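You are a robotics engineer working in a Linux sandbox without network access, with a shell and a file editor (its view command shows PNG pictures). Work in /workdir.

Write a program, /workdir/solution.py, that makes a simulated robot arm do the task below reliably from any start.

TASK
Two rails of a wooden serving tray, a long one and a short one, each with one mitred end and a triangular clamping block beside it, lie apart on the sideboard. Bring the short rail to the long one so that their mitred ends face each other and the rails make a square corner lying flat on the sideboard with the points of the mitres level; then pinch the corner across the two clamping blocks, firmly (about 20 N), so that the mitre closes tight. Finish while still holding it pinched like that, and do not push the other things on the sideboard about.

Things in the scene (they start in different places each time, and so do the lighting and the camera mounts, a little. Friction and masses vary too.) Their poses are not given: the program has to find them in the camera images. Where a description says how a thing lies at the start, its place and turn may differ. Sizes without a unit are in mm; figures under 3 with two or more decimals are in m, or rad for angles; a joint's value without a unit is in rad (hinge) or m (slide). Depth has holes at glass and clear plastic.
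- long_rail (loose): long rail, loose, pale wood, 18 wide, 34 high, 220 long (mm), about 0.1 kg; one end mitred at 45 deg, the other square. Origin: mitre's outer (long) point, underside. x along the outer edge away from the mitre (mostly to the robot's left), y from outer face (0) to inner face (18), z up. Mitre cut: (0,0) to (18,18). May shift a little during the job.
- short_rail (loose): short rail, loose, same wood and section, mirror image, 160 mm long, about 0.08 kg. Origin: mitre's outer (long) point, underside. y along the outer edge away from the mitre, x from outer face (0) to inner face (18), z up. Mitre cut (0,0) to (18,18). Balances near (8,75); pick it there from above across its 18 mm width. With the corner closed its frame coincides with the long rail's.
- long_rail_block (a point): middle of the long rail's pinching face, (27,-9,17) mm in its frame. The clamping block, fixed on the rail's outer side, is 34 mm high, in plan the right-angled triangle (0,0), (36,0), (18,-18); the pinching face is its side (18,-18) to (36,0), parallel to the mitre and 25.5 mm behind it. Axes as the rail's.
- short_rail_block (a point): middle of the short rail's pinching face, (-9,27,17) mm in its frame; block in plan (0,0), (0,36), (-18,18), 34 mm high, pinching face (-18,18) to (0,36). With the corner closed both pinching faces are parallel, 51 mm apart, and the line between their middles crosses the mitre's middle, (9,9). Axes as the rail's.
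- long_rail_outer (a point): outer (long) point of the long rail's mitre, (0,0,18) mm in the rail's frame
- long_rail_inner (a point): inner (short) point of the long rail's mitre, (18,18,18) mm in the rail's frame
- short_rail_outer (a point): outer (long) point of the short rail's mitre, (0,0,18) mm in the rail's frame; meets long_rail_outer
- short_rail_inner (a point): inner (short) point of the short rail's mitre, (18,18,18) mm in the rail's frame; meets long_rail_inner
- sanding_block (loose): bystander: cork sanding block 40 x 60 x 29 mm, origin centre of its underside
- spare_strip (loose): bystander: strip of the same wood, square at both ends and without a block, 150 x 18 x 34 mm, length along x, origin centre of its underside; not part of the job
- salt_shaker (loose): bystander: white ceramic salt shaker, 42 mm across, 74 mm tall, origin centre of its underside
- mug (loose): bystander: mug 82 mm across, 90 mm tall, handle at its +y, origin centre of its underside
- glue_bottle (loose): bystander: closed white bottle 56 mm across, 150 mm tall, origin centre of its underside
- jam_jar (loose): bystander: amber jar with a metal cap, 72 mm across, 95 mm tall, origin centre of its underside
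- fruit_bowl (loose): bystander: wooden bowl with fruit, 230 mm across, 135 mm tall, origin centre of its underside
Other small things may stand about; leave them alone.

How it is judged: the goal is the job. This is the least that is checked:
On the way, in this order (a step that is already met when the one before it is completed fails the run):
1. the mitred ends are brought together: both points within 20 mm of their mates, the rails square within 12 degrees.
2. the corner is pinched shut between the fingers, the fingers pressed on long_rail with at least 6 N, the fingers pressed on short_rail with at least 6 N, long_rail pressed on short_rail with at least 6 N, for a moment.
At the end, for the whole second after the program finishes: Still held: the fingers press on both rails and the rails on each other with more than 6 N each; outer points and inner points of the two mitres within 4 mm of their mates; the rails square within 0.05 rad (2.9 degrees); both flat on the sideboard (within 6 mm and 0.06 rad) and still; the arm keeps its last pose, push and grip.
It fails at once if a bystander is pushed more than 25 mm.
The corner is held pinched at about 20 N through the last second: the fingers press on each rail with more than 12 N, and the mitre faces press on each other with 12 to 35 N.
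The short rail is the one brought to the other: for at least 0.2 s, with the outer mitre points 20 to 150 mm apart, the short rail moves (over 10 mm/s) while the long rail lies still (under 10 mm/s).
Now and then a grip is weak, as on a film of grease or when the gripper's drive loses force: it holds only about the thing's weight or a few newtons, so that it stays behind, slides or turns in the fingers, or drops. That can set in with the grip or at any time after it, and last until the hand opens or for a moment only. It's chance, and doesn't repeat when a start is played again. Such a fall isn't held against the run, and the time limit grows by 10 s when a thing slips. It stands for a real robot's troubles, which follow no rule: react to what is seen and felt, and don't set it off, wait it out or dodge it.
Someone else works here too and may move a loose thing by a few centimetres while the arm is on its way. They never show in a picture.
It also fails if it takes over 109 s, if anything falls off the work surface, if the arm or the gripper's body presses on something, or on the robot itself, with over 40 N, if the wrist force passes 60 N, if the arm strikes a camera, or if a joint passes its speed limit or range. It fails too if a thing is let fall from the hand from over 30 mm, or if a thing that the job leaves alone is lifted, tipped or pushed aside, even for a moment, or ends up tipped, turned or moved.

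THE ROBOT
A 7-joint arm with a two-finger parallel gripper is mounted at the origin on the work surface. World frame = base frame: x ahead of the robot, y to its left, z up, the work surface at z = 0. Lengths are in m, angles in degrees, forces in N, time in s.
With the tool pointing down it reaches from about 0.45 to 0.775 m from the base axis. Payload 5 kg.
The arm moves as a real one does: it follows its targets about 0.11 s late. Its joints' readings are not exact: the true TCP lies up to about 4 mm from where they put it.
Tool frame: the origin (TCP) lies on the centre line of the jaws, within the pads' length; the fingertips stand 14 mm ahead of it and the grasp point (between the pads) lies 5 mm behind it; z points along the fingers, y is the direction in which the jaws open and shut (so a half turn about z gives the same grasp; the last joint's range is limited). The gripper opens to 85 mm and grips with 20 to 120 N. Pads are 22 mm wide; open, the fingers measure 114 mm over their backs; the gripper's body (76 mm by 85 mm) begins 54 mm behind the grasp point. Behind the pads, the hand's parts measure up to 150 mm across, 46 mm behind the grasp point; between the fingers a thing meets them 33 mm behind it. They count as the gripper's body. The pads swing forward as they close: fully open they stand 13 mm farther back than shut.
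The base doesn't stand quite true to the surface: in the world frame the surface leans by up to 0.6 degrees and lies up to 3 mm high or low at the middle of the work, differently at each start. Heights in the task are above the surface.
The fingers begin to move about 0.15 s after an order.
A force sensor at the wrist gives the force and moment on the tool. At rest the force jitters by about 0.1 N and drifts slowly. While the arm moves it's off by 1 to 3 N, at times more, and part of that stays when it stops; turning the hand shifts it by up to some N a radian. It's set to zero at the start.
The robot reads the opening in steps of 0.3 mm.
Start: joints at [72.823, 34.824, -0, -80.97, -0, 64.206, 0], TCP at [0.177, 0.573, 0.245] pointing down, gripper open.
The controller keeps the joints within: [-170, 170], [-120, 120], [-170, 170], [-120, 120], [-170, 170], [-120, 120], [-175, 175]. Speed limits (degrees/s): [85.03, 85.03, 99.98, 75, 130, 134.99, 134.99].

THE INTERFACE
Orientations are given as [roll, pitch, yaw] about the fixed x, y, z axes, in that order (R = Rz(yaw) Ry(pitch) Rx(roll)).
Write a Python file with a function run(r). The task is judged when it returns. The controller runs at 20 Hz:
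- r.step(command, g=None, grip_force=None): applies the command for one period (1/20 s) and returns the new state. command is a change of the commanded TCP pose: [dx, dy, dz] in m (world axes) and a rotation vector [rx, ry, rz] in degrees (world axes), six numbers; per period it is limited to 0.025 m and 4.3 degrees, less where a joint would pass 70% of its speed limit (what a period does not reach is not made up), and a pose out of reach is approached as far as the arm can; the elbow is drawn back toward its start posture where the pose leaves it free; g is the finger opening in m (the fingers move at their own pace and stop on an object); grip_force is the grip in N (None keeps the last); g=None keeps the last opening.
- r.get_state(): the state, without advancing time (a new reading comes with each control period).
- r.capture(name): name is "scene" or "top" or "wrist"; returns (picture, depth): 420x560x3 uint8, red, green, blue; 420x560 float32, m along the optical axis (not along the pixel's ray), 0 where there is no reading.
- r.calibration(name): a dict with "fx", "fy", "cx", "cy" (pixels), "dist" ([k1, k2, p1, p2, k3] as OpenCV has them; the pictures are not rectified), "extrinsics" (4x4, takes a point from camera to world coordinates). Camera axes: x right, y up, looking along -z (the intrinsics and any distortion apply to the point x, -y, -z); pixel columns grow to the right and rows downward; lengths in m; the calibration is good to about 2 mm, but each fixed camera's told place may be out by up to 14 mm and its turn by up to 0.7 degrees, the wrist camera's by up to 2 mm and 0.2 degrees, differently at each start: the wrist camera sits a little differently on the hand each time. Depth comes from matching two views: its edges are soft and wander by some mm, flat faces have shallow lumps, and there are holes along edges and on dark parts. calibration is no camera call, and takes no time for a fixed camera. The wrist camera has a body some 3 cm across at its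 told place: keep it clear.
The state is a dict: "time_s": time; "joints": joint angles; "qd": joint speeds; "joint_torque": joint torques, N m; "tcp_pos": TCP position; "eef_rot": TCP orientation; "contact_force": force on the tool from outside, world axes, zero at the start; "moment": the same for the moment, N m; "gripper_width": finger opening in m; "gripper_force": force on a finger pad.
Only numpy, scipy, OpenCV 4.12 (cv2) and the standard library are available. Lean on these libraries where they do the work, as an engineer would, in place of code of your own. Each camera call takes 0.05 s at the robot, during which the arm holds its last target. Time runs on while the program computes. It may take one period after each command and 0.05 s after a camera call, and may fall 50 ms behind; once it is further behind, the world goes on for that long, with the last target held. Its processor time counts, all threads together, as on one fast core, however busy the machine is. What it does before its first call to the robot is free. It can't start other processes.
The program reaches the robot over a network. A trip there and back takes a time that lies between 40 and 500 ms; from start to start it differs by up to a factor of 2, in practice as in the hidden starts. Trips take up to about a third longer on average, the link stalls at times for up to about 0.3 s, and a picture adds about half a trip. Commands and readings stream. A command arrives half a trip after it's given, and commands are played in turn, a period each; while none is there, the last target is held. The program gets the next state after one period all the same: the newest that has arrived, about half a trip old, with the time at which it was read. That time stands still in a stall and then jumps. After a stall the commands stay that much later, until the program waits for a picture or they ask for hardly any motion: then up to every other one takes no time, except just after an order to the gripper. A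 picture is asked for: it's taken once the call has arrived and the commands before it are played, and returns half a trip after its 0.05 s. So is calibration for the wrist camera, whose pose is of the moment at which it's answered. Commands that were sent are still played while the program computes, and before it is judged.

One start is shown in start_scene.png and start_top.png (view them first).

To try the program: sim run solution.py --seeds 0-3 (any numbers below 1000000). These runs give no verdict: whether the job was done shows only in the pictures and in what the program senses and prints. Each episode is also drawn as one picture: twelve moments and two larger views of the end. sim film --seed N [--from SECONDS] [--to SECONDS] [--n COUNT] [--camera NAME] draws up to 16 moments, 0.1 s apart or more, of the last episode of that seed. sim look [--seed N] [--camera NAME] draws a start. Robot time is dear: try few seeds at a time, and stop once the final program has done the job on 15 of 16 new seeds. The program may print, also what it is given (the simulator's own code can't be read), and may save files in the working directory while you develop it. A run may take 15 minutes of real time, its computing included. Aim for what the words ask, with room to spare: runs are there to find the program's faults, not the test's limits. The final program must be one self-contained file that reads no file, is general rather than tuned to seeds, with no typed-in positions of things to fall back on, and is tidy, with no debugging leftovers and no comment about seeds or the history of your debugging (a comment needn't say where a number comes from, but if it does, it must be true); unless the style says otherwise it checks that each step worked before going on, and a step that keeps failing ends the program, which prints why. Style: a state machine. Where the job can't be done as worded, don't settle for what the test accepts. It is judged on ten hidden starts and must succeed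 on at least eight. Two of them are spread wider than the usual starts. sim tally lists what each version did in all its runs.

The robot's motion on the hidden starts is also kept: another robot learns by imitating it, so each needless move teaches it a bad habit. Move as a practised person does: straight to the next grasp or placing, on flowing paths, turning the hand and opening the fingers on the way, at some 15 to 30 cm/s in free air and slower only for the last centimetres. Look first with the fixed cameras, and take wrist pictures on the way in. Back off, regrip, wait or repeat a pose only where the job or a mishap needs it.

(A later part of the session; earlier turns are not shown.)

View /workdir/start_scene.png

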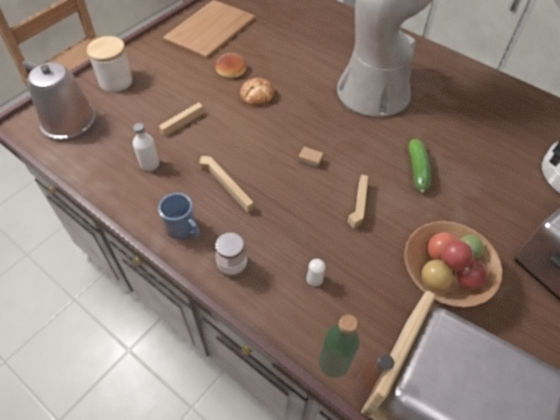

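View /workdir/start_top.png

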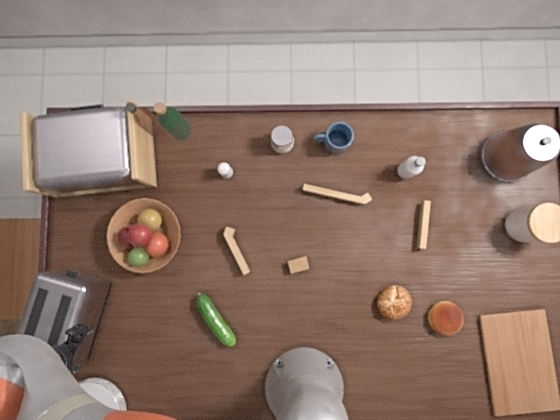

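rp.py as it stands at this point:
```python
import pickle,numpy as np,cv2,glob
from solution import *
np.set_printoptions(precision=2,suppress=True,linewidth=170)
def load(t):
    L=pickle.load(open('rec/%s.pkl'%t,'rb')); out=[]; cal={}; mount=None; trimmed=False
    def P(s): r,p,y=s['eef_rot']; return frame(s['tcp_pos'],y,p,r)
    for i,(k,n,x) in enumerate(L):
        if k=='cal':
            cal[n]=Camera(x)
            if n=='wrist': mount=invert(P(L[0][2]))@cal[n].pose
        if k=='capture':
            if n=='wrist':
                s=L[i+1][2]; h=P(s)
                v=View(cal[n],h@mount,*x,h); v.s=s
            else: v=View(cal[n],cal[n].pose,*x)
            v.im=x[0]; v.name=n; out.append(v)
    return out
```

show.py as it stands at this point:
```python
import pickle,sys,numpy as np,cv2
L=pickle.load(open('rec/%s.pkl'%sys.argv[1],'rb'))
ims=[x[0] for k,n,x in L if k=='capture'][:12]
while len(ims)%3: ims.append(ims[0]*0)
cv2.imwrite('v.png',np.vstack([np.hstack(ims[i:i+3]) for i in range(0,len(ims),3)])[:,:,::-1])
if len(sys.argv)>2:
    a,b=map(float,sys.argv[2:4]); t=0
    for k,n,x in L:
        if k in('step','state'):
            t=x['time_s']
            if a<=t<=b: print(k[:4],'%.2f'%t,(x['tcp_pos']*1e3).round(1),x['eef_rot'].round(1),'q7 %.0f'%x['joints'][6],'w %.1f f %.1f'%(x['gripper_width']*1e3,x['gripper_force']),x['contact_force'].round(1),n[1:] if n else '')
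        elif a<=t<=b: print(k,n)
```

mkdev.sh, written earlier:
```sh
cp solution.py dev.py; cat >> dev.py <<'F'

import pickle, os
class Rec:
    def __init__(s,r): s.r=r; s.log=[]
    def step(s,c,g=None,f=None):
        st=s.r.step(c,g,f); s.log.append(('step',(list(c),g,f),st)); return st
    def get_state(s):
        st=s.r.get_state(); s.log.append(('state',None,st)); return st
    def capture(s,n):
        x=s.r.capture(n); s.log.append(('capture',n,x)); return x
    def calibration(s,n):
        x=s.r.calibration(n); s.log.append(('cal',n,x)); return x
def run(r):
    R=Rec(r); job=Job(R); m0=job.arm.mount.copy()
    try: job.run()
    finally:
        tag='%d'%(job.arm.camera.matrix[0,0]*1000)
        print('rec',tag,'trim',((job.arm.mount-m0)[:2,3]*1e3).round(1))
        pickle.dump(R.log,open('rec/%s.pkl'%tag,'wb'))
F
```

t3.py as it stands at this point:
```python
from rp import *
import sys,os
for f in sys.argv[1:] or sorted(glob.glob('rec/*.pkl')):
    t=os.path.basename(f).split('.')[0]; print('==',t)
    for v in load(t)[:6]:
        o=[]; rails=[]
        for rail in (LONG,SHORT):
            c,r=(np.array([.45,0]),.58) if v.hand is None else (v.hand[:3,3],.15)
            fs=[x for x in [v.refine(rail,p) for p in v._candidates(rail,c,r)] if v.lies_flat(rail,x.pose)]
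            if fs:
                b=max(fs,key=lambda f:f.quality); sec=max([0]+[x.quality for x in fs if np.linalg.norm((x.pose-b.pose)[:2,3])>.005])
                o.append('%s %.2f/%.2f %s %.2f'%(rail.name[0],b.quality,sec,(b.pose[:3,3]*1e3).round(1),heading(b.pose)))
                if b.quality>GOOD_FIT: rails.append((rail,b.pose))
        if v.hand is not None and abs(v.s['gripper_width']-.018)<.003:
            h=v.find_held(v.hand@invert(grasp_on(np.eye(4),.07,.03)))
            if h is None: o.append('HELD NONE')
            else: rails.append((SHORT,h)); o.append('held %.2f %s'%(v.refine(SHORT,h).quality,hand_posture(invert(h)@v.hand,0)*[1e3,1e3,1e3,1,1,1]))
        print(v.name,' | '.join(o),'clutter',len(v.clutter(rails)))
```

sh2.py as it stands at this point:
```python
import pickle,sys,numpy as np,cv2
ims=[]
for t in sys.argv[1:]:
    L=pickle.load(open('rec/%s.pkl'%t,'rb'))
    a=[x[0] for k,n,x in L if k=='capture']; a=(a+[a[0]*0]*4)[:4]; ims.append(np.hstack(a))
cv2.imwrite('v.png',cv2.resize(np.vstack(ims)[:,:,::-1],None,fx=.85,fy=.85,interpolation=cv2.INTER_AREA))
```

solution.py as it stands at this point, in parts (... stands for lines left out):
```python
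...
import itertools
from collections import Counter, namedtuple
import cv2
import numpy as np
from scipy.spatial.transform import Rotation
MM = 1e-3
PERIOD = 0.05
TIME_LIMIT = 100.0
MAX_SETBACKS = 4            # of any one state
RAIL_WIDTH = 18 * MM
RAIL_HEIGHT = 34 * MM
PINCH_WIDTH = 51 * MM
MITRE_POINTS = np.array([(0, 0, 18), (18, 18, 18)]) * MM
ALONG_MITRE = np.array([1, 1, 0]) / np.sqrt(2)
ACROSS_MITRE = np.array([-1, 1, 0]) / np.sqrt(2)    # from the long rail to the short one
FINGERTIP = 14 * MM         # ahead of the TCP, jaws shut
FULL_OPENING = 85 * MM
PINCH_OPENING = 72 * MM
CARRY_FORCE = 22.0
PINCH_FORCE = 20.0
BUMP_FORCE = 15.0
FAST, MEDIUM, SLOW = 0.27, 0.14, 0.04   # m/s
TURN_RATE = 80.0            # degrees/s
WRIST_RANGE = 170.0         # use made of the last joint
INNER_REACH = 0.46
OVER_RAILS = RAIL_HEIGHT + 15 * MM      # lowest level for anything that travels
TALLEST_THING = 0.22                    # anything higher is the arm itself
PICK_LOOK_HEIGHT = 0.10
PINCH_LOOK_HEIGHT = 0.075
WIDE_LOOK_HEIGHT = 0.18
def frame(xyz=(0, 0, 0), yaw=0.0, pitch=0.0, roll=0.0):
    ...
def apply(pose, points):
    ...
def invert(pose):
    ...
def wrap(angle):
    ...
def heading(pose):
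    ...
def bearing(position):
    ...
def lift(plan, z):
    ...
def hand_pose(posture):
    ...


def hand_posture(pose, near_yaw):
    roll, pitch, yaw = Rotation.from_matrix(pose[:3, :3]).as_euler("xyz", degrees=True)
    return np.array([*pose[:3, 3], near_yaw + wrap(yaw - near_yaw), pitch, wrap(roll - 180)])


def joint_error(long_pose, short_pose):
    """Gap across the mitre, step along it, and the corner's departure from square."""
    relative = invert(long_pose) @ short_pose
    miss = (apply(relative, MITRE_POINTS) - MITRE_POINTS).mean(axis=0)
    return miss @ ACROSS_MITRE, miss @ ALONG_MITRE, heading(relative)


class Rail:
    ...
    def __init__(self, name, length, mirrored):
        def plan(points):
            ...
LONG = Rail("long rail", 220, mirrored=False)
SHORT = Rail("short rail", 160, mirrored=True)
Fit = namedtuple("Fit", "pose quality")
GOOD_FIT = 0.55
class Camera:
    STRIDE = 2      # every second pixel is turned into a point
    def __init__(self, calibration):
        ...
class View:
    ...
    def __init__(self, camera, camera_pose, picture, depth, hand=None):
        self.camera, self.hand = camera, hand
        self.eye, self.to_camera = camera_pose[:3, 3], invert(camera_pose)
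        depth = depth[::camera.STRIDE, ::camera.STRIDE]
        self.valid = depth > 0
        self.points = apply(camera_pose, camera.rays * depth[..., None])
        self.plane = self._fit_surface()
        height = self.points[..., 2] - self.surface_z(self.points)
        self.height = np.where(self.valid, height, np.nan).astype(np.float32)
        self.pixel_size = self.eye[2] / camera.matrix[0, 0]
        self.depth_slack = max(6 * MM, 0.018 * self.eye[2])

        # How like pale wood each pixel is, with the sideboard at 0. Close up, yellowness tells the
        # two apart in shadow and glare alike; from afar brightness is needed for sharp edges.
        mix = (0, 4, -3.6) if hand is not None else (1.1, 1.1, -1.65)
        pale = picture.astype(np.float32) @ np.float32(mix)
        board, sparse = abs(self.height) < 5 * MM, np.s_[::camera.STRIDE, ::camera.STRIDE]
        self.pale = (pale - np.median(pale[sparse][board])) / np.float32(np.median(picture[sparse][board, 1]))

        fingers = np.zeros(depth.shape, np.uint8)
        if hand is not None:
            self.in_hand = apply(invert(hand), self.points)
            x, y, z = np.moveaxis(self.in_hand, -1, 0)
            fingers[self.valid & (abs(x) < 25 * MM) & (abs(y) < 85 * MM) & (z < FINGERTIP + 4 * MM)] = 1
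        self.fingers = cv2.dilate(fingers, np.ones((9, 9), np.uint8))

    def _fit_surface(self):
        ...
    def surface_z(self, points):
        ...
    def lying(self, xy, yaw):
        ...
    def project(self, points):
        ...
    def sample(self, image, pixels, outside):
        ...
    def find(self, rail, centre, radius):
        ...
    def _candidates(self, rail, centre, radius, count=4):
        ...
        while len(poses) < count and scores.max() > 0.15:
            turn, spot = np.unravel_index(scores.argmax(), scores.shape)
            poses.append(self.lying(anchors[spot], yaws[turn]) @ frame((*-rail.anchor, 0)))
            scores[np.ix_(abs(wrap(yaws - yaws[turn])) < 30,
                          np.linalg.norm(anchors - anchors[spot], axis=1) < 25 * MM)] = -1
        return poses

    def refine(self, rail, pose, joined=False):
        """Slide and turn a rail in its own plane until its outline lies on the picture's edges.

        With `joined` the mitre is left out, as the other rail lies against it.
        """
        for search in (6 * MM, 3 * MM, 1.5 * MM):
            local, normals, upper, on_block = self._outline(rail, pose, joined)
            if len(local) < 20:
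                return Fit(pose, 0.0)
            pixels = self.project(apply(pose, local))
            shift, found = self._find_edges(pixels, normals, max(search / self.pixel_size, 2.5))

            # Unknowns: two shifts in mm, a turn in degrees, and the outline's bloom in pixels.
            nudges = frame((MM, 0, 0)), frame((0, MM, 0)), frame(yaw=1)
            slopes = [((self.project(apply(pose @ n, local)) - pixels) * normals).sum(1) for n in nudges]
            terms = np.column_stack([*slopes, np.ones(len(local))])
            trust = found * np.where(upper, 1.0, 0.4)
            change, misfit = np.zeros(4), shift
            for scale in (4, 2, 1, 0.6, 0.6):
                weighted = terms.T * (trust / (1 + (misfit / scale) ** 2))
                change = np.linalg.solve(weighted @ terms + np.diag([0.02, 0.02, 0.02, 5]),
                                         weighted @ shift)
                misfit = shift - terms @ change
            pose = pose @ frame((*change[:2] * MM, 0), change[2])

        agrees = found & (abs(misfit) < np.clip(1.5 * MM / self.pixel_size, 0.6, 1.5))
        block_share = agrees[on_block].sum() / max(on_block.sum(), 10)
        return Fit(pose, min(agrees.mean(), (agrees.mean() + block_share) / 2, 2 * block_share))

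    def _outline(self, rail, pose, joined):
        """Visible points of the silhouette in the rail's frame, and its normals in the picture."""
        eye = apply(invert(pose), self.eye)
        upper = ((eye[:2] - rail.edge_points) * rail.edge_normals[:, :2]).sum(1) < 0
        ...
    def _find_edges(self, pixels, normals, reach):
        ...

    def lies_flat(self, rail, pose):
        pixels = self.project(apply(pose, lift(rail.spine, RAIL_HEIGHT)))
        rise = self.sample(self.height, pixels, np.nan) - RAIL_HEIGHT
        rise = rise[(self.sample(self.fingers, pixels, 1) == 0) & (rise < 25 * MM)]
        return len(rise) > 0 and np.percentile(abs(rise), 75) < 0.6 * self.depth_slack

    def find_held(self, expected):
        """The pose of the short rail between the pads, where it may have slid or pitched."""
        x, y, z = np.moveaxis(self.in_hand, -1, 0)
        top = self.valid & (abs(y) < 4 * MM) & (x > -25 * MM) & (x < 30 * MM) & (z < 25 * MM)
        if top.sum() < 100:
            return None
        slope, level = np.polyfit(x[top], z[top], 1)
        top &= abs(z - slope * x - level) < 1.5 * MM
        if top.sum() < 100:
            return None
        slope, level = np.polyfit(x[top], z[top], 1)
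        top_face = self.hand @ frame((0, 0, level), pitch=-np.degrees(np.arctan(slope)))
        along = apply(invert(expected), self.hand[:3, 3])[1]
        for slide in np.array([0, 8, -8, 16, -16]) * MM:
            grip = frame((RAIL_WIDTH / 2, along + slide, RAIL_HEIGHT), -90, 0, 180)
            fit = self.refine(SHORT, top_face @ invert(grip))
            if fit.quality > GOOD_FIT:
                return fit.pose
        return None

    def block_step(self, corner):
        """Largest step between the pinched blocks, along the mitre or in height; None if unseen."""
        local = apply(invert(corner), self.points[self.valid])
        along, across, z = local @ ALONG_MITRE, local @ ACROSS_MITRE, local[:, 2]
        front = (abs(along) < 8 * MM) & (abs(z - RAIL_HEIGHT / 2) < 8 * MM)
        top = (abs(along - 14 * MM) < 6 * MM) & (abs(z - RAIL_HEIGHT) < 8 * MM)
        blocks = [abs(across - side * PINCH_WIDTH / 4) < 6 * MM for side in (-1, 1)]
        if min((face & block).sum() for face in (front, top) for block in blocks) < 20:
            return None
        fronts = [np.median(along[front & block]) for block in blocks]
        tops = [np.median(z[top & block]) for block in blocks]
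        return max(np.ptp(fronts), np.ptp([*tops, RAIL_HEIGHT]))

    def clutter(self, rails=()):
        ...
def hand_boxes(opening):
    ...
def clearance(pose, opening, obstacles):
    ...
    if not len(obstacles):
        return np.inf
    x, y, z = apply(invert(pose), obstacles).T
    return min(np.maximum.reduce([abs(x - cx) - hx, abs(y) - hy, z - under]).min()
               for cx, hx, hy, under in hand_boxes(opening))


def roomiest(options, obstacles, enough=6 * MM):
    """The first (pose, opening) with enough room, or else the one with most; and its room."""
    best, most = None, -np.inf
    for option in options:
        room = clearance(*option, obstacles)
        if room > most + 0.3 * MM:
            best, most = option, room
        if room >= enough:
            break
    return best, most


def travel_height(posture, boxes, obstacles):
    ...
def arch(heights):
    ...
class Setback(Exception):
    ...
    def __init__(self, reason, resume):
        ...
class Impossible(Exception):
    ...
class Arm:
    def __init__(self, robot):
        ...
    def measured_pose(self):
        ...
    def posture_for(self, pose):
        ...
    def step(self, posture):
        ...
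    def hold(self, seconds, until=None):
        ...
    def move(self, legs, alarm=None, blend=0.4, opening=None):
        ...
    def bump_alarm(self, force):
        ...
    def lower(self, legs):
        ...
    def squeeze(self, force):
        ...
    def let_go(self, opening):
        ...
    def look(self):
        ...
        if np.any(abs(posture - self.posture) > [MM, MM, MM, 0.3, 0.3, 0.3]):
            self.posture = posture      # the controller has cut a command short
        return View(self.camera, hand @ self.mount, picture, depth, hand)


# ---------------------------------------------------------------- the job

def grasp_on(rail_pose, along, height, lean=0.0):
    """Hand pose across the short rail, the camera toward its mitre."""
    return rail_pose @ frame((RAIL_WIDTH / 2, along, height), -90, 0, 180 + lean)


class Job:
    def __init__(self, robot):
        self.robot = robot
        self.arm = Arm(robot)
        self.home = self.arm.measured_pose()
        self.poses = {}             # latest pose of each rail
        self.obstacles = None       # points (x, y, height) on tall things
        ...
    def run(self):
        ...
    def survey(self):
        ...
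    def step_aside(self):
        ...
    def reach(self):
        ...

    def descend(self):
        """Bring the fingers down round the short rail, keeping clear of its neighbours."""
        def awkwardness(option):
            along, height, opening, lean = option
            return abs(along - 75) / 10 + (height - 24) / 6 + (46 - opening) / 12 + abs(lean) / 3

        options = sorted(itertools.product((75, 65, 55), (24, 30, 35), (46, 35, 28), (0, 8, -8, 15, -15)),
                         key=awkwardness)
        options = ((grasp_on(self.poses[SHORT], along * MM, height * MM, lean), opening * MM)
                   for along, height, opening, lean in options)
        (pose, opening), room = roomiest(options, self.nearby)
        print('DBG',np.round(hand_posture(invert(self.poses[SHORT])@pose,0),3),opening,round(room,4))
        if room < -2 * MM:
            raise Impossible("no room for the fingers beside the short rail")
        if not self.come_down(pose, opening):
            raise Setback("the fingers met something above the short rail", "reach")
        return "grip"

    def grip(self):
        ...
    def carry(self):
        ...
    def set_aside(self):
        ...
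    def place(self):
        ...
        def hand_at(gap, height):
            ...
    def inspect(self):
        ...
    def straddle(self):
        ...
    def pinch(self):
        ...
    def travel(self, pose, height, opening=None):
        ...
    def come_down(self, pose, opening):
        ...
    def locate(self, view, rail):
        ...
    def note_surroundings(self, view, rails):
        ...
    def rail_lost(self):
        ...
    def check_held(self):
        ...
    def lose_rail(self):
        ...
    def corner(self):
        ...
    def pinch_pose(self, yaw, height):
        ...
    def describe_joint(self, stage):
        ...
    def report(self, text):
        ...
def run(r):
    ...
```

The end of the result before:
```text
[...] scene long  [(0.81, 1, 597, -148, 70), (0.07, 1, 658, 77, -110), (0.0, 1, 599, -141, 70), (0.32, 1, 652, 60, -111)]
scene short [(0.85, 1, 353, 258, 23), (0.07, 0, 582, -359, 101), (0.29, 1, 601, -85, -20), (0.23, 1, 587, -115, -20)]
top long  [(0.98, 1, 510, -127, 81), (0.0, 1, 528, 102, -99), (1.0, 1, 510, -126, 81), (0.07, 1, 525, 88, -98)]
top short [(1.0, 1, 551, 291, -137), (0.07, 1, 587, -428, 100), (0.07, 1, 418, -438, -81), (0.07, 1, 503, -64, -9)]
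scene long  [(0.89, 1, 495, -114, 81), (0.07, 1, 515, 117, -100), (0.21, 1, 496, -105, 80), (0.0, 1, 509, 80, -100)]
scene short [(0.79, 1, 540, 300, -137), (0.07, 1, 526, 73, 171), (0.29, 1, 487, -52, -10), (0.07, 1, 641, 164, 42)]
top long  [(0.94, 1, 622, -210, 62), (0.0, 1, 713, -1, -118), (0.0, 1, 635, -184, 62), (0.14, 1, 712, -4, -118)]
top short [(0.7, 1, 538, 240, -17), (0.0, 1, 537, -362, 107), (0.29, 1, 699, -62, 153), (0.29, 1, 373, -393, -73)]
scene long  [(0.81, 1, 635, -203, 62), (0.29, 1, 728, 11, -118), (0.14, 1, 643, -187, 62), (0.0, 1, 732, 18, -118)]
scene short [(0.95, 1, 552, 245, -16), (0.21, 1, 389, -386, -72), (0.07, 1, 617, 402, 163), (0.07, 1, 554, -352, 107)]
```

```bash
cd /workdir; cat > t4.py <<'E'
from rp import *
out=[]
for t,i in (('05985',2),('06220',2),('06567',2)):
    v=load(t)[i]; print(apply(invert(v.hand),v.eye)*1e3)
    h=v.find_held(v.hand@invert(grasp_on(np.eye(4),.07,.03)))
    Z=4; I=cv2.resize(v.im[:,:,::-1],None,fx=Z,fy=Z,interpolation=cv2.INTER_CUBIC)
    loc,n,up,_=v._outline(SHORT,h,False); px=v.project(apply(h,loc)); sh,f=v._find_edges(px,n,5)
    for p,q,u in zip(px,px+sh[:,None]*n,up):
        cv2.circle(I,tuple(((p+.5)*Z).astype(int).tolist()),2,(0,255,0) if u else (255,0,0),-1); cv2.circle(I,tuple(((q+.5)*Z).astype(int).tolist()),2,(0,0,255),-1)
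    out.append(I[40*Z:330*Z,240*Z:400*Z])
cv2.imwrite('v.png',np.hstack(out))
E
python3 t4.py
```

View /workdir/v.png

```text
[  67.61   -3.97 -129.02]
[  67.6    -4.01 -129.02]
[  67.61   -4.01 -129.04]
```

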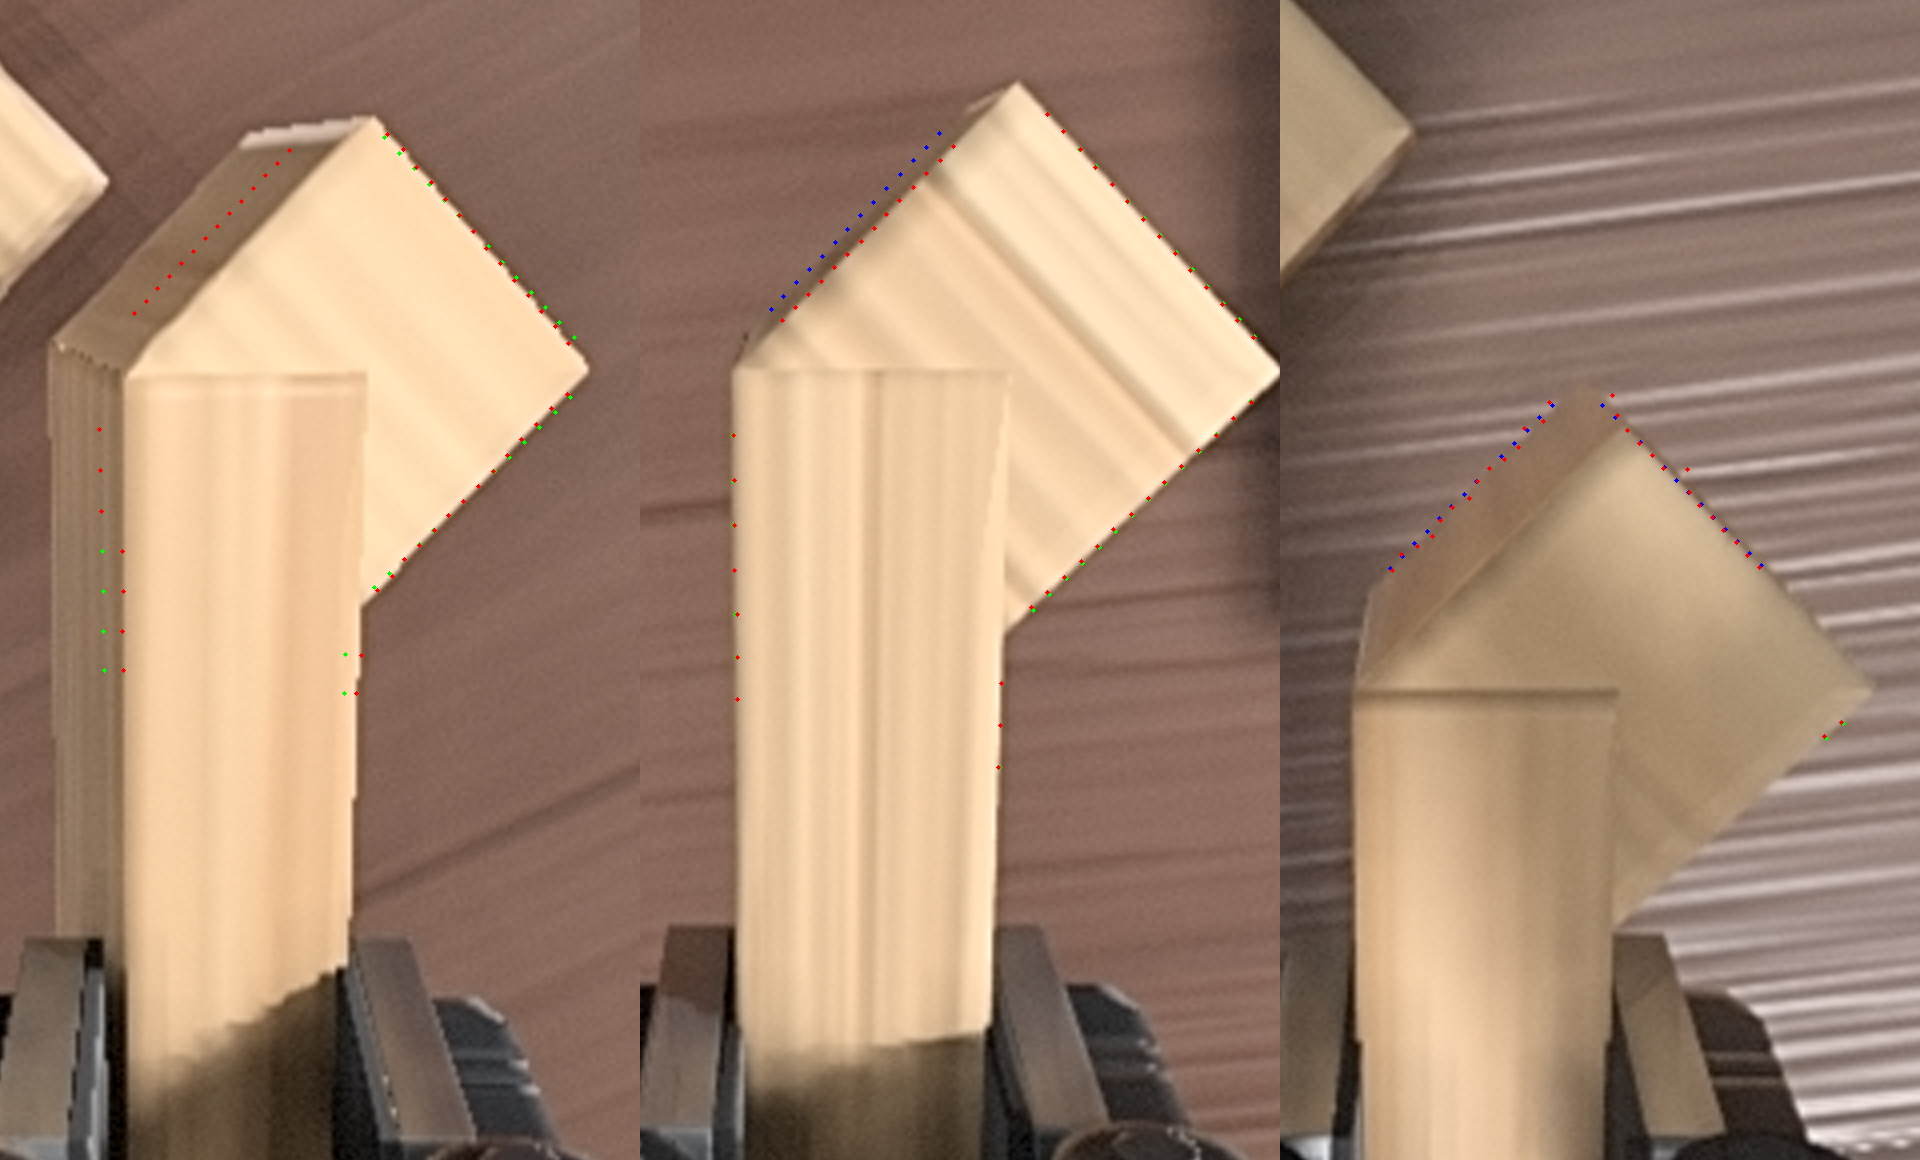

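```bash
cd /workdir; python3 show.py 05985 3.5 7 | awk 'NR%2==0'; cat > t5.py <<'E'
from rp import *
v=load('05985')[1]; p=v.find(SHORT,v.hand[:3,3],.15); c=v.clutter([(SHORT,p)]); c[:,2]+=v.surface_z(c)
l=apply(invert(p),c)*1e3
for y in range(30,130,8):
    m=(abs(l[:,1]-y)<4)&(l[:,2]>20)
    if m.any(): q=l[m]; print(y,q[q[:,0].argmax()], q[q[:,0]>q[:,0].max()-12][:,2].max().round(1))
E
python3 t5.py
```

```text
step 3.66 [465.1 350.6 100. ] [-180.    -0.  -166.4] q7 -146 w 45.9 f 0.0 [-0.5  0.8  0. ] (0.028, None)
step 3.76 [465.1 350.6 100. ] [-180.    -0.  -166.4] q7 -146 w 45.9 f 0.0 [-0.6  0.9  0.1] (0.028, None)
step 3.86 [465.1 350.6 100. ] [ 180.    -0.  -166.4] q7 -146 w 45.9 f 0.0 [-0.5  1.1  0.3] (0.028, None)
step 3.96 [465.  350.1  99.6] [ 179.1    0.  -166.3] q7 -147 w 45.3 f 0.0 [-1.   4.3  0.7] (0.028, None)
step 4.03 [465.  347.5  98.3] [ 176.6    0.  -166.3] q7 -149 w 35.3 f 0.0 [0.1 2.3 0. ] (0.028, None)
step 4.15 [465.5 340.8  94.5] [ 171.     0.  -166.3] q7 -155 w 28.1 f 0.0 [-1.6  0.8  1.2] (0.028, None)
step 4.27 [466.1 336.9  87.1] [ 1.672e+02  1.000e-01 -1.664e+02] q7 -159 w 28.1 f 0.0 [ 0.6 -1.5  0.3] (0.028, None)
step 4.36 [465.6 338.5  79.1] [ 166.5    0.2 -166.4] q7 -160 w 28.1 f 0.0 [-1.2  0.2 -0.1] (0.028, None)
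step 4.47 [464.9 341.5  68.9] [ 166.4    0.2 -166.3] q7 -160 w 28.1 f 0.0 [-1.   1.5  0.5] (0.028, None)
step 4.57 [464.2 344.1  59.4] [ 166.4    0.2 -166.3] q7 -161 w 28.1 f 0.0 [-0.   1.2 -0.2] (0.028, None)
step 4.67 [463.7 346.4  51. ] [ 166.4    0.2 -166.3] q7 -161 w 28.1 f 0.0 [-0.3  1.   0.3] (0.028, None)
step 4.74 [463.3 347.7  46. ] [ 166.4    0.2 -166.3] q7 -161 w 28.1 f 0.0 [-0.3  0.7  0.2] (0.0, 25.0)
step 4.85 [463.  349.   40.9] [ 166.4    0.2 -166.3] q7 -161 w 28.1 f 0.0 [-0.5  1.2 -0.6] (0.0, 25.0)
step 4.97 [463.  349.5  38.9] [ 166.4    0.2 -166.3] q7 -161 w 28.1 f 0.2 [-0.6  0.3  0.3] (0.0, 25.0)
step 5.06 [463.  349.6  38.7] [ 166.4    0.2 -166.3] q7 -161 w 25.5 f 0.1 [-0.4  0.5 -0.1] (0.0, 25.0)
step 5.17 [463.1 349.7  38.8] [ 166.4    0.2 -166.3] q7 -162 w 18.7 f 23.7 [-1.5 -0.6  5.4] (0.0, 25.0)
step 5.27 [463.  349.7  38.9] [ 166.4    0.2 -166.3] q7 -162 w 18.7 f 23.7 [-1.4 -0.5  5.4] (0.0, 25.0)
step 5.37 [463.  349.6  38.8] [ 166.4    0.2 -166.3] q7 -162 w 18.7 f 23.7 [-1.5 -0.5  5.5] (0.0, 25.0)
step 5.47 [463.  349.6  38.8] [ 166.4    0.2 -166.3] q7 -162 w 18.7 f 23.7 [-1.4 -0.5  5.7] (0.0, 25.0)
step 5.57 [463.  349.6  38.9] [ 166.4    0.2 -166.3] q7 -162 w 18.7 f 23.6 [-1.  -0.5  4. ] (0.0, 25.0)
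step 5.67 [462.9 349.6  40. ] [ 166.4    0.2 -166.3] q7 -162 w 18.7 f 23.1 [-0.5  0.7 -2.1] (0.0, 25.0)
step 5.77 [462.8 349.5  45.6] [ 166.4    0.2 -166.3] q7 -163 w 18.7 f 23.1 [-0.4  0.2 -1.6] (0.0, 25.0)
step 5.85 [462.9 349.5  54.5] [ 166.4    0.2 -166.3] q7 -163 w 18.7 f 23.1 [-1.   0.2 -1.4] (0.0, 25.0)
step 5.96 [463.  349.6  69. ] [ 166.4    0.2 -166.3] q7 -163 w 18.7 f 23.1 [-1.4  1.2 -1.5] (0.0, 25.0)
step 6.06 [463.  349.6  82.7] [ 166.4    0.2 -166.3] q7 -163 w 18.7 f 23.1 [-1.2  0.6  0.1] (0.0, 25.0)
step 6.17 [463.  349.6  97.7] [ 166.4    0.2 -166.3] q7 -163 w 18.7 f 23.1 [-0.7  0.8 -0.5] (0.0, 25.0)
step 6.26 [463.  349.5 110.3] [ 166.4    0.2 -166.3] q7 -163 w 18.7 f 23.1 [-0.6 -0.1 -0.5] (0.0, 25.0)
step 6.37 [463.  347.5 123.6] [ 166.4    0.2 -167.2] q7 -162 w 18.7 f 23.1 [-0.4  3.4  0.1] (0.0, 25.0)
step 6.46 [463.1 340.3 130.3] [ 166.6    0.2 -170.3] q7 -160 w 18.7 f 23.1 [0.4 3.  1. ] (0.0, 25.0)
step 6.54 [463.  328.1 131.8] [ 167.     0.2 -175.4] q7 -156 w 18.7 f 23.1 [ 1.1  1.1 -0.3] (0.0, 25.0)
step 6.67 [462.9 305.3 130.4] [167.7   0.2 175.2] q7 -150 w 18.7 f 23.1 [-1.4 -0.  -2. ] (0.0, 25.0)
step 6.75 [462.8 289.6 129.1] [1.681e+02 1.000e-01 1.687e+02] q7 -145 w 18.7 f 23.1 [ 1.   1.4 -1. ] (0.0, 25.0)
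step 6.87 [462.7 267.6 127.1] [1.688e+02 1.000e-01 1.595e+02] q7 -139 w 18.7 f 23.1 [0.4 0.9 0.3] (0.0, 25.0)
step 6.97 [462.7 248.6 125.5] [1.693e+02 1.000e-01 1.517e+02] q7 -133 w 18.7 f 23.1 [-0.1  0.5 -0.9] (0.0, 25.0)
30 [-57.11  33.2   69.54] 71.1
38 [-48.54  41.51  70.54] 71.0
46 [-40.9   49.55  70.29] 70.3
54 [-36.57  57.08  70.03] 70.5
62 [-31.37  64.81  69.82] 70.9
70 [-31.79  67.43  62.51] 64.7
78 [-42.95  75.49  52.07] 52.1
86 [-47.38  82.19  44.15] 44.1
94 [-61.15  92.74  25.51] 65.7
102 [-69.24  98.71  54.27] 57.2
110 [-75.33 106.63  39.12] 39.1
126 [-17.24 128.51  69.24] 70.1
```

```bash
cd /workdir; python3 - <<'E'
s=open('solution.py').read()
def rep(a,b):
    global s
    assert s.count(a)==1,(s.count(a),a); s=s.replace(a,b)
def cut(a,b,new=''):
    global s
    i=s.index(a); j=s.index(b,i); s=s[:i]+new+s[j:]
rep('''            fingers[self.valid & (abs(x) < 25 * MM) & (abs(y) < 85 * MM) & (z < FINGERTIP + 4 * MM)] = 1
''','''            pads = (abs(x) < 14 * MM) & (abs(y) < 65 * MM) & (z < FINGERTIP + 4 * MM)
            links = (abs(x) < 25 * MM) & (abs(y) < 85 * MM) & (z < -25 * MM)
            fingers[self.valid & (pads | links)] = 1
''')
cut("    def find_held(","    def block_step",'''    def find_held(self, expected):
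        """The pose of the short rail between the pads, where it may have slid or tilted."""
        points = self.in_hand[self.valid]
        x, y, z = points.T
        top = points[(abs(y) < 5 * MM) & (x > -25 * MM) & (x < 30 * MM) & (abs(z) < 30 * MM)]
        for slack in (3 * MM, 1 * MM, 0.5 * MM):
            if len(top) < 100:
                return None
            plane = np.linalg.lstsq(lift(top[:, :2], 1), top[:, 2], rcond=None)[0]
            top = top[abs(lift(top[:, :2], 1) @ plane - top[:, 2]) < slack]
        pitch, roll = np.degrees(np.arctan(plane[:2])) * (-1, 1)
        roll *= abs(roll) > 2           # less than this is noise: the pads lie flat on the rail
        top_face = self.hand @ frame((0, 0, plane[2]), 0, pitch, roll)
        along = apply(invert(expected), self.hand[:3, 3])[1]
        for slide in np.array([0, 8, -8, 16, -16, 24, -24]) * MM:
            pose = top_face @ invert(grasp_on(np.eye(4), along + slide, RAIL_HEIGHT))
            fit = self.refine(SHORT, pose, may_turn=False)
            if fit.quality > GOOD_FIT:
                return fit.pose
        return None

''')
rep("def refine(self, rail, pose, joined=False):","def refine(self, rail, pose, joined=False, may_turn=True):")
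rep('''        for search in (6 * MM''','''        stiffness = np.diag([0.02, 0.02, 0.02 if may_turn else 1e5, 5])
        for search in (6 * MM''')
rep('''weighted @ terms + np.diag([0.02, 0.02, 0.02, 5]),
                                         weighted @ shift)''','''weighted @ terms + stiffness, weighted @ shift)''')
i=s.index('def grasp_on('); j=s.index('class Job:'); g=s[i:j]; s=s[:i]+s[j:]
rep('def joint_error(',g+'def joint_error(')
rep("(24, 30, 35), (46, 35, 28), (0, 8, -8, 15, -15))","(24, 30, 36), (46, 35, 28), (0, 6, -6, 12, -12))")
rep("abs(lean) / 3","abs(lean)")
rep("def roomiest(options, obstacles, enough=6 * MM)","def roomiest(options, obstacles, enough=5 * MM)")
rep("""        agrees = found & (abs(misfit) < np.clip(1.5 * MM / self.pixel_size, 0.6, 1.5))
        block_share = agrees[on_block].sum() / max(on_block.sum(), 10)
        return Fit(pose, min(agrees.mean(), (agrees.mean() + block_share) / 2, 2 * block_share))""",
"""        agrees = found & (abs(misfit) < np.clip(1.5 * MM / self.pixel_size, 0.6, 2.0))
        share = np.average(agrees, weights=weights)
        block_share = agrees[on_block].sum() / max(on_block.sum(), 10)
        return Fit(pose, min(share, (share + block_share) / 2, 2 * block_share))""")
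rep("            trust = found * np.where(upper, 1.0, 0.4)\n","            weights = np.where(upper, 1.0, 0.4)     # lower edges are dim and lie in shadow\n")
rep("terms.T * (trust / (1","terms.T * (found * weights / (1")
open('solution.py','w').write(s)
E
sed -i "s/v.refine(SHORT,h).quality/v.refine(SHORT,h,may_turn=False).quality/" t3.py; python3 t3.py | grep -i held | sed 's/.*| held/held/'; sh mkdev.sh; sim run dev.py --seeds 2-9
```

```text
held 0.98 [  9.25  74.56  23.93 -90.     0.15   0.  ] clutter 0
held 0.98 [  9.27  74.55  23.88 -90.     0.03   0.  ] clutter 232
held 0.95 [  9.24  74.55  23.91 -90.     0.11   0.  ] clutter 0
held 0.95 [  9.24  74.59  23.94 -90.     0.2   -0.  ] clutter 240
held 1.00 [ 11.72  73.27  36.02 -89.97  -0.14 -12.63] clutter 0
held 0.84 [  9.57  74.7   24.04 -90.    -0.05   0.  ] clutter 583
held 0.86 [  7.85  53.15  23.61 -90.     0.05   0.  ] clutter 77
held 1.00 [ 10.02  73.34  24.26 -90.     0.11   0.  ] clutter 0
seed 2: ran (16.64 s, 0.27 s of it while the program computed)
  peaks (forces smoothed over 0.04 s; joint_speed as a share of its limit): {'wrist_N': 6.7, 'joint_speed': 0.6}; upsets: ['long_rail was moved 19 mm at 9.0 s']
  printed:
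      3.6 s  short rail seen 10 mm from where expected
    DBG [ 9.0e-03  5.5e-02  3.6e-02 -9.0e+01  0.0e+00 -1.2e+01] 0.028 0.0062
     13.0 s  laid: gap 1.6 mm, step -0.3 mm, -0.8 degrees off square
     15.0 s  pinching with 20.8 N at 50.5 mm
     15.1 s  done: holding the corner, its blocks level within 1.0 mm
    rec 05985
seed 3: ran (16.38 s, 0.12 s of it while the program computed)
  peaks (forces smoothed over 0.04 s; joint_speed as a share of its limit): {'wrist_N': 8.03, 'joint_speed': 0.52}; upsets: ['long_rail was moved 25 mm at 7.4 s']
  printed:
      3.2 s  short rail seen 7 mm from where expected
    DBG [ 9.0e-03  7.5e-02  2.4e-02 -9.0e+01  0.0e+00  0.0e+00] 0.046 0.0114
     12.5 s  laid: gap 1.3 mm, step 0.2 mm, 0.2 degrees off square
     14.7 s  pinching with 20.0 N at 50.5 mm
     14.8 s  done: holding the corner, its blocks level within 0.6 mm
    rec 06220
seed 4: ran (14.74 s, 0.1 s of it while the program computed)
  peaks (forces smoothed over 0.04 s; joint_speed as a share of its limit): {'wrist_N': 5.75, 'joint_speed': 0.53}
  printed:
      3.4 s  short rail seen 9 mm from where expected
    DBG [ 9.0e-03  7.5e-02  2.4e-02 -9.0e+01  0.0e+00  0.0e+00] 0.046 inf
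     11.2 s  laid: gap 1.5 mm, step 0.6 mm, 0.2 degrees off square
     13.2 s  pinching with 21.6 N at 50.5 mm
     13.2 s  done: holding the corner, its blocks level within 0.2 mm
    rec 05930
seed 5: ran (14.22 s, 0.17 s of it while the program computed)
  peaks (forces smoothed over 0.04 s; joint_speed as a share of its limit): {'wrist_N': 6.53, 'joint_speed': 0.49}
  printed:
      3.2 s  short rail seen 4 mm from where expected
    DBG [ 9.0e-03  7.5e-02  2.4e-02 -9.0e+01  0.0e+00  0.0e+00] 0.046 inf
     10.8 s  laid: gap 1.5 mm, step 0.4 mm, 0.1 degrees off square
     12.7 s  pinching with 20.9 N at 50.5 mm
     12.7 s  done: holding the corner, its blocks level within 0.3 mm
    rec 06191
seed 6: ran (15.95 s, 0.14 s of it while the program computed)
  peaks (forces smoothed over 0.04 s; joint_speed as a share of its limit): {'wrist_N': 6.39, 'joint_speed': 0.47}
  printed:
      3.9 s  short rail seen 7 mm from where expected
    DBG [ 9.0e-03  7.5e-02  2.4e-02 -9.0e+01  0.0e+00  0.0e+00] 0.046 0.0111
     12.2 s  laid: gap 1.5 mm, step 0.1 mm, 0.3 degrees off square
     14.3 s  pinching with 21.8 N at 50.5 mm
     14.4 s  done: holding the corner, its blocks level within 0.5 mm
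    rec 06555
seed 7: ran (15.33 s, 0.26 s of it while the program computed)
  peaks (forces smoothed over 0.04 s; joint_speed as a share of its limit): {'wrist_N': 8.02, 'joint_speed': 0.54}
  printed:
      3.6 s  short rail seen 2 mm from where expected
    DBG [ 9.0e-03  7.5e-02  2.4e-02 -9.0e+01  0.0e+00  0.0e+00] 0.046 0.0788
     11.3 s  laid: gap 1.5 mm, step -0.0 mm, 0.2 degrees off square
     13.7 s  pinching with 20.2 N at 50.5 mm
     13.8 s  done: holding the corner, its blocks level within 0.5 mm
    rec 06949
seed 8: ran (15.34 s, 0.08 s of it while the program computed)
  peaks (forces smoothed over 0.04 s; joint_speed as a share of its limit): {'wrist_N': 6.33, 'joint_speed': 0.51}; upsets: ['long_rail was moved 16 mm at 7.0 s']
  printed:
      3.4 s  short rail seen 5 mm from where expected
    DBG [ 9.0e-03  7.5e-02  2.4e-02 -9.0e+01  0.0e+00  0.0e+00] 0.046 inf
     11.7 s  laid: gap 1.5 mm, step -0.1 mm, 0.0 degrees off square
     13.7 s  pinching with 20.9 N at 50.5 mm
     13.8 s  done: holding the corner, its blocks level within 0.6 mm
    rec 06373
seed 9: ran (16.04 s, 0.23 s of it while the program computed)
  peaks (forces smoothed over 0.04 s; joint_speed as a share of its limit): {'wrist_N': 6.11, 'joint_speed': 0.55}; upsets: ['long_rail was moved 22 mm at 8.2 s']
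  printed:
      4.2 s  short rail seen 18 mm from where expected
    DBG [ 9.0e-03  7.5e-02  2.4e-02 -9.0e+01  0.0e+00  0.0e+00] 0.046 0.0179
     12.5 s  laid: gap 1.1 mm, step -0.5 mm, 0.4 degrees off square
     14.4 s  pinching with 20.9 N at 50.5 mm
     14.5 s  done: holding the corner, its blocks level within 0.9 mm
    rec 04970
seed 2 drawn, picture: /workdir/pics/film_23_2.png
seed 3 drawn, picture: /workdir/pics/film_23_3.png
seed 4 drawn, picture: /workdir/pics/film_23_4.png
seed 5 drawn, picture: /workdir/pics/film_23_5.png
seed 6 drawn, picture: /workdir/pics/film_23_6.png
seed 7 drawn, picture: /workdir/pics/film_23_7.png
seed 8 drawn, picture: /workdir/pics/film_23_8.png
seed 9 drawn, picture: /workdir/pics/film_23_9.png
8 run
```

View /workdir/pics/film_23_2.png

```bash
cd /workdir; cat > t6.py <<'E'
import pickle,numpy as np,cv2,sys
rows=[]
for t in sys.argv[1:]:
    L=pickle.load(open('rec/%s.pkl'%t,'rb')); S=[x for k,n,x in L if k in('step','state')]
    T=np.array([s['time_s'] for s in S]); P=np.array([s['tcp_pos'] for s in S]); k=np.r_[True,np.diff(T)>0]; T=T[k];P=P[k];S=[s for s,q in zip(S,k) if q]
    V=np.linalg.norm(np.gradient(P,T,axis=0),axis=1); I=np.full((220,1700,3),255,np.uint8)
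    def pl(y,c): cv2.polylines(I,[np.c_[T*100,210-y].astype(np.int32)],False,c)
    for x in range(17): cv2.line(I,(x*100,0),(x*100,220),(225,225,225)); cv2.putText(I,str(x),(x*100,12),0,.4,0)
    pl(V*600,(255,0,0)); pl(P[:,2]*800,(0,150,0)); pl(np.array([s['gripper_width'] for s in S])*1000,(0,0,0)); pl(np.array([s['contact_force'][2] for s in S])*5+100,(0,0,255)); pl(np.array([s['gripper_force'] for s in S])*2,(200,0,200))
    cv2.putText(I,t,(1600,30),0,.5,0); rows.append(I)
cv2.imwrite('v.png',np.vstack(rows))
E
python3 t6.py 05985 06220 05930 06555 06373 04970
```

View /workdir/v.png

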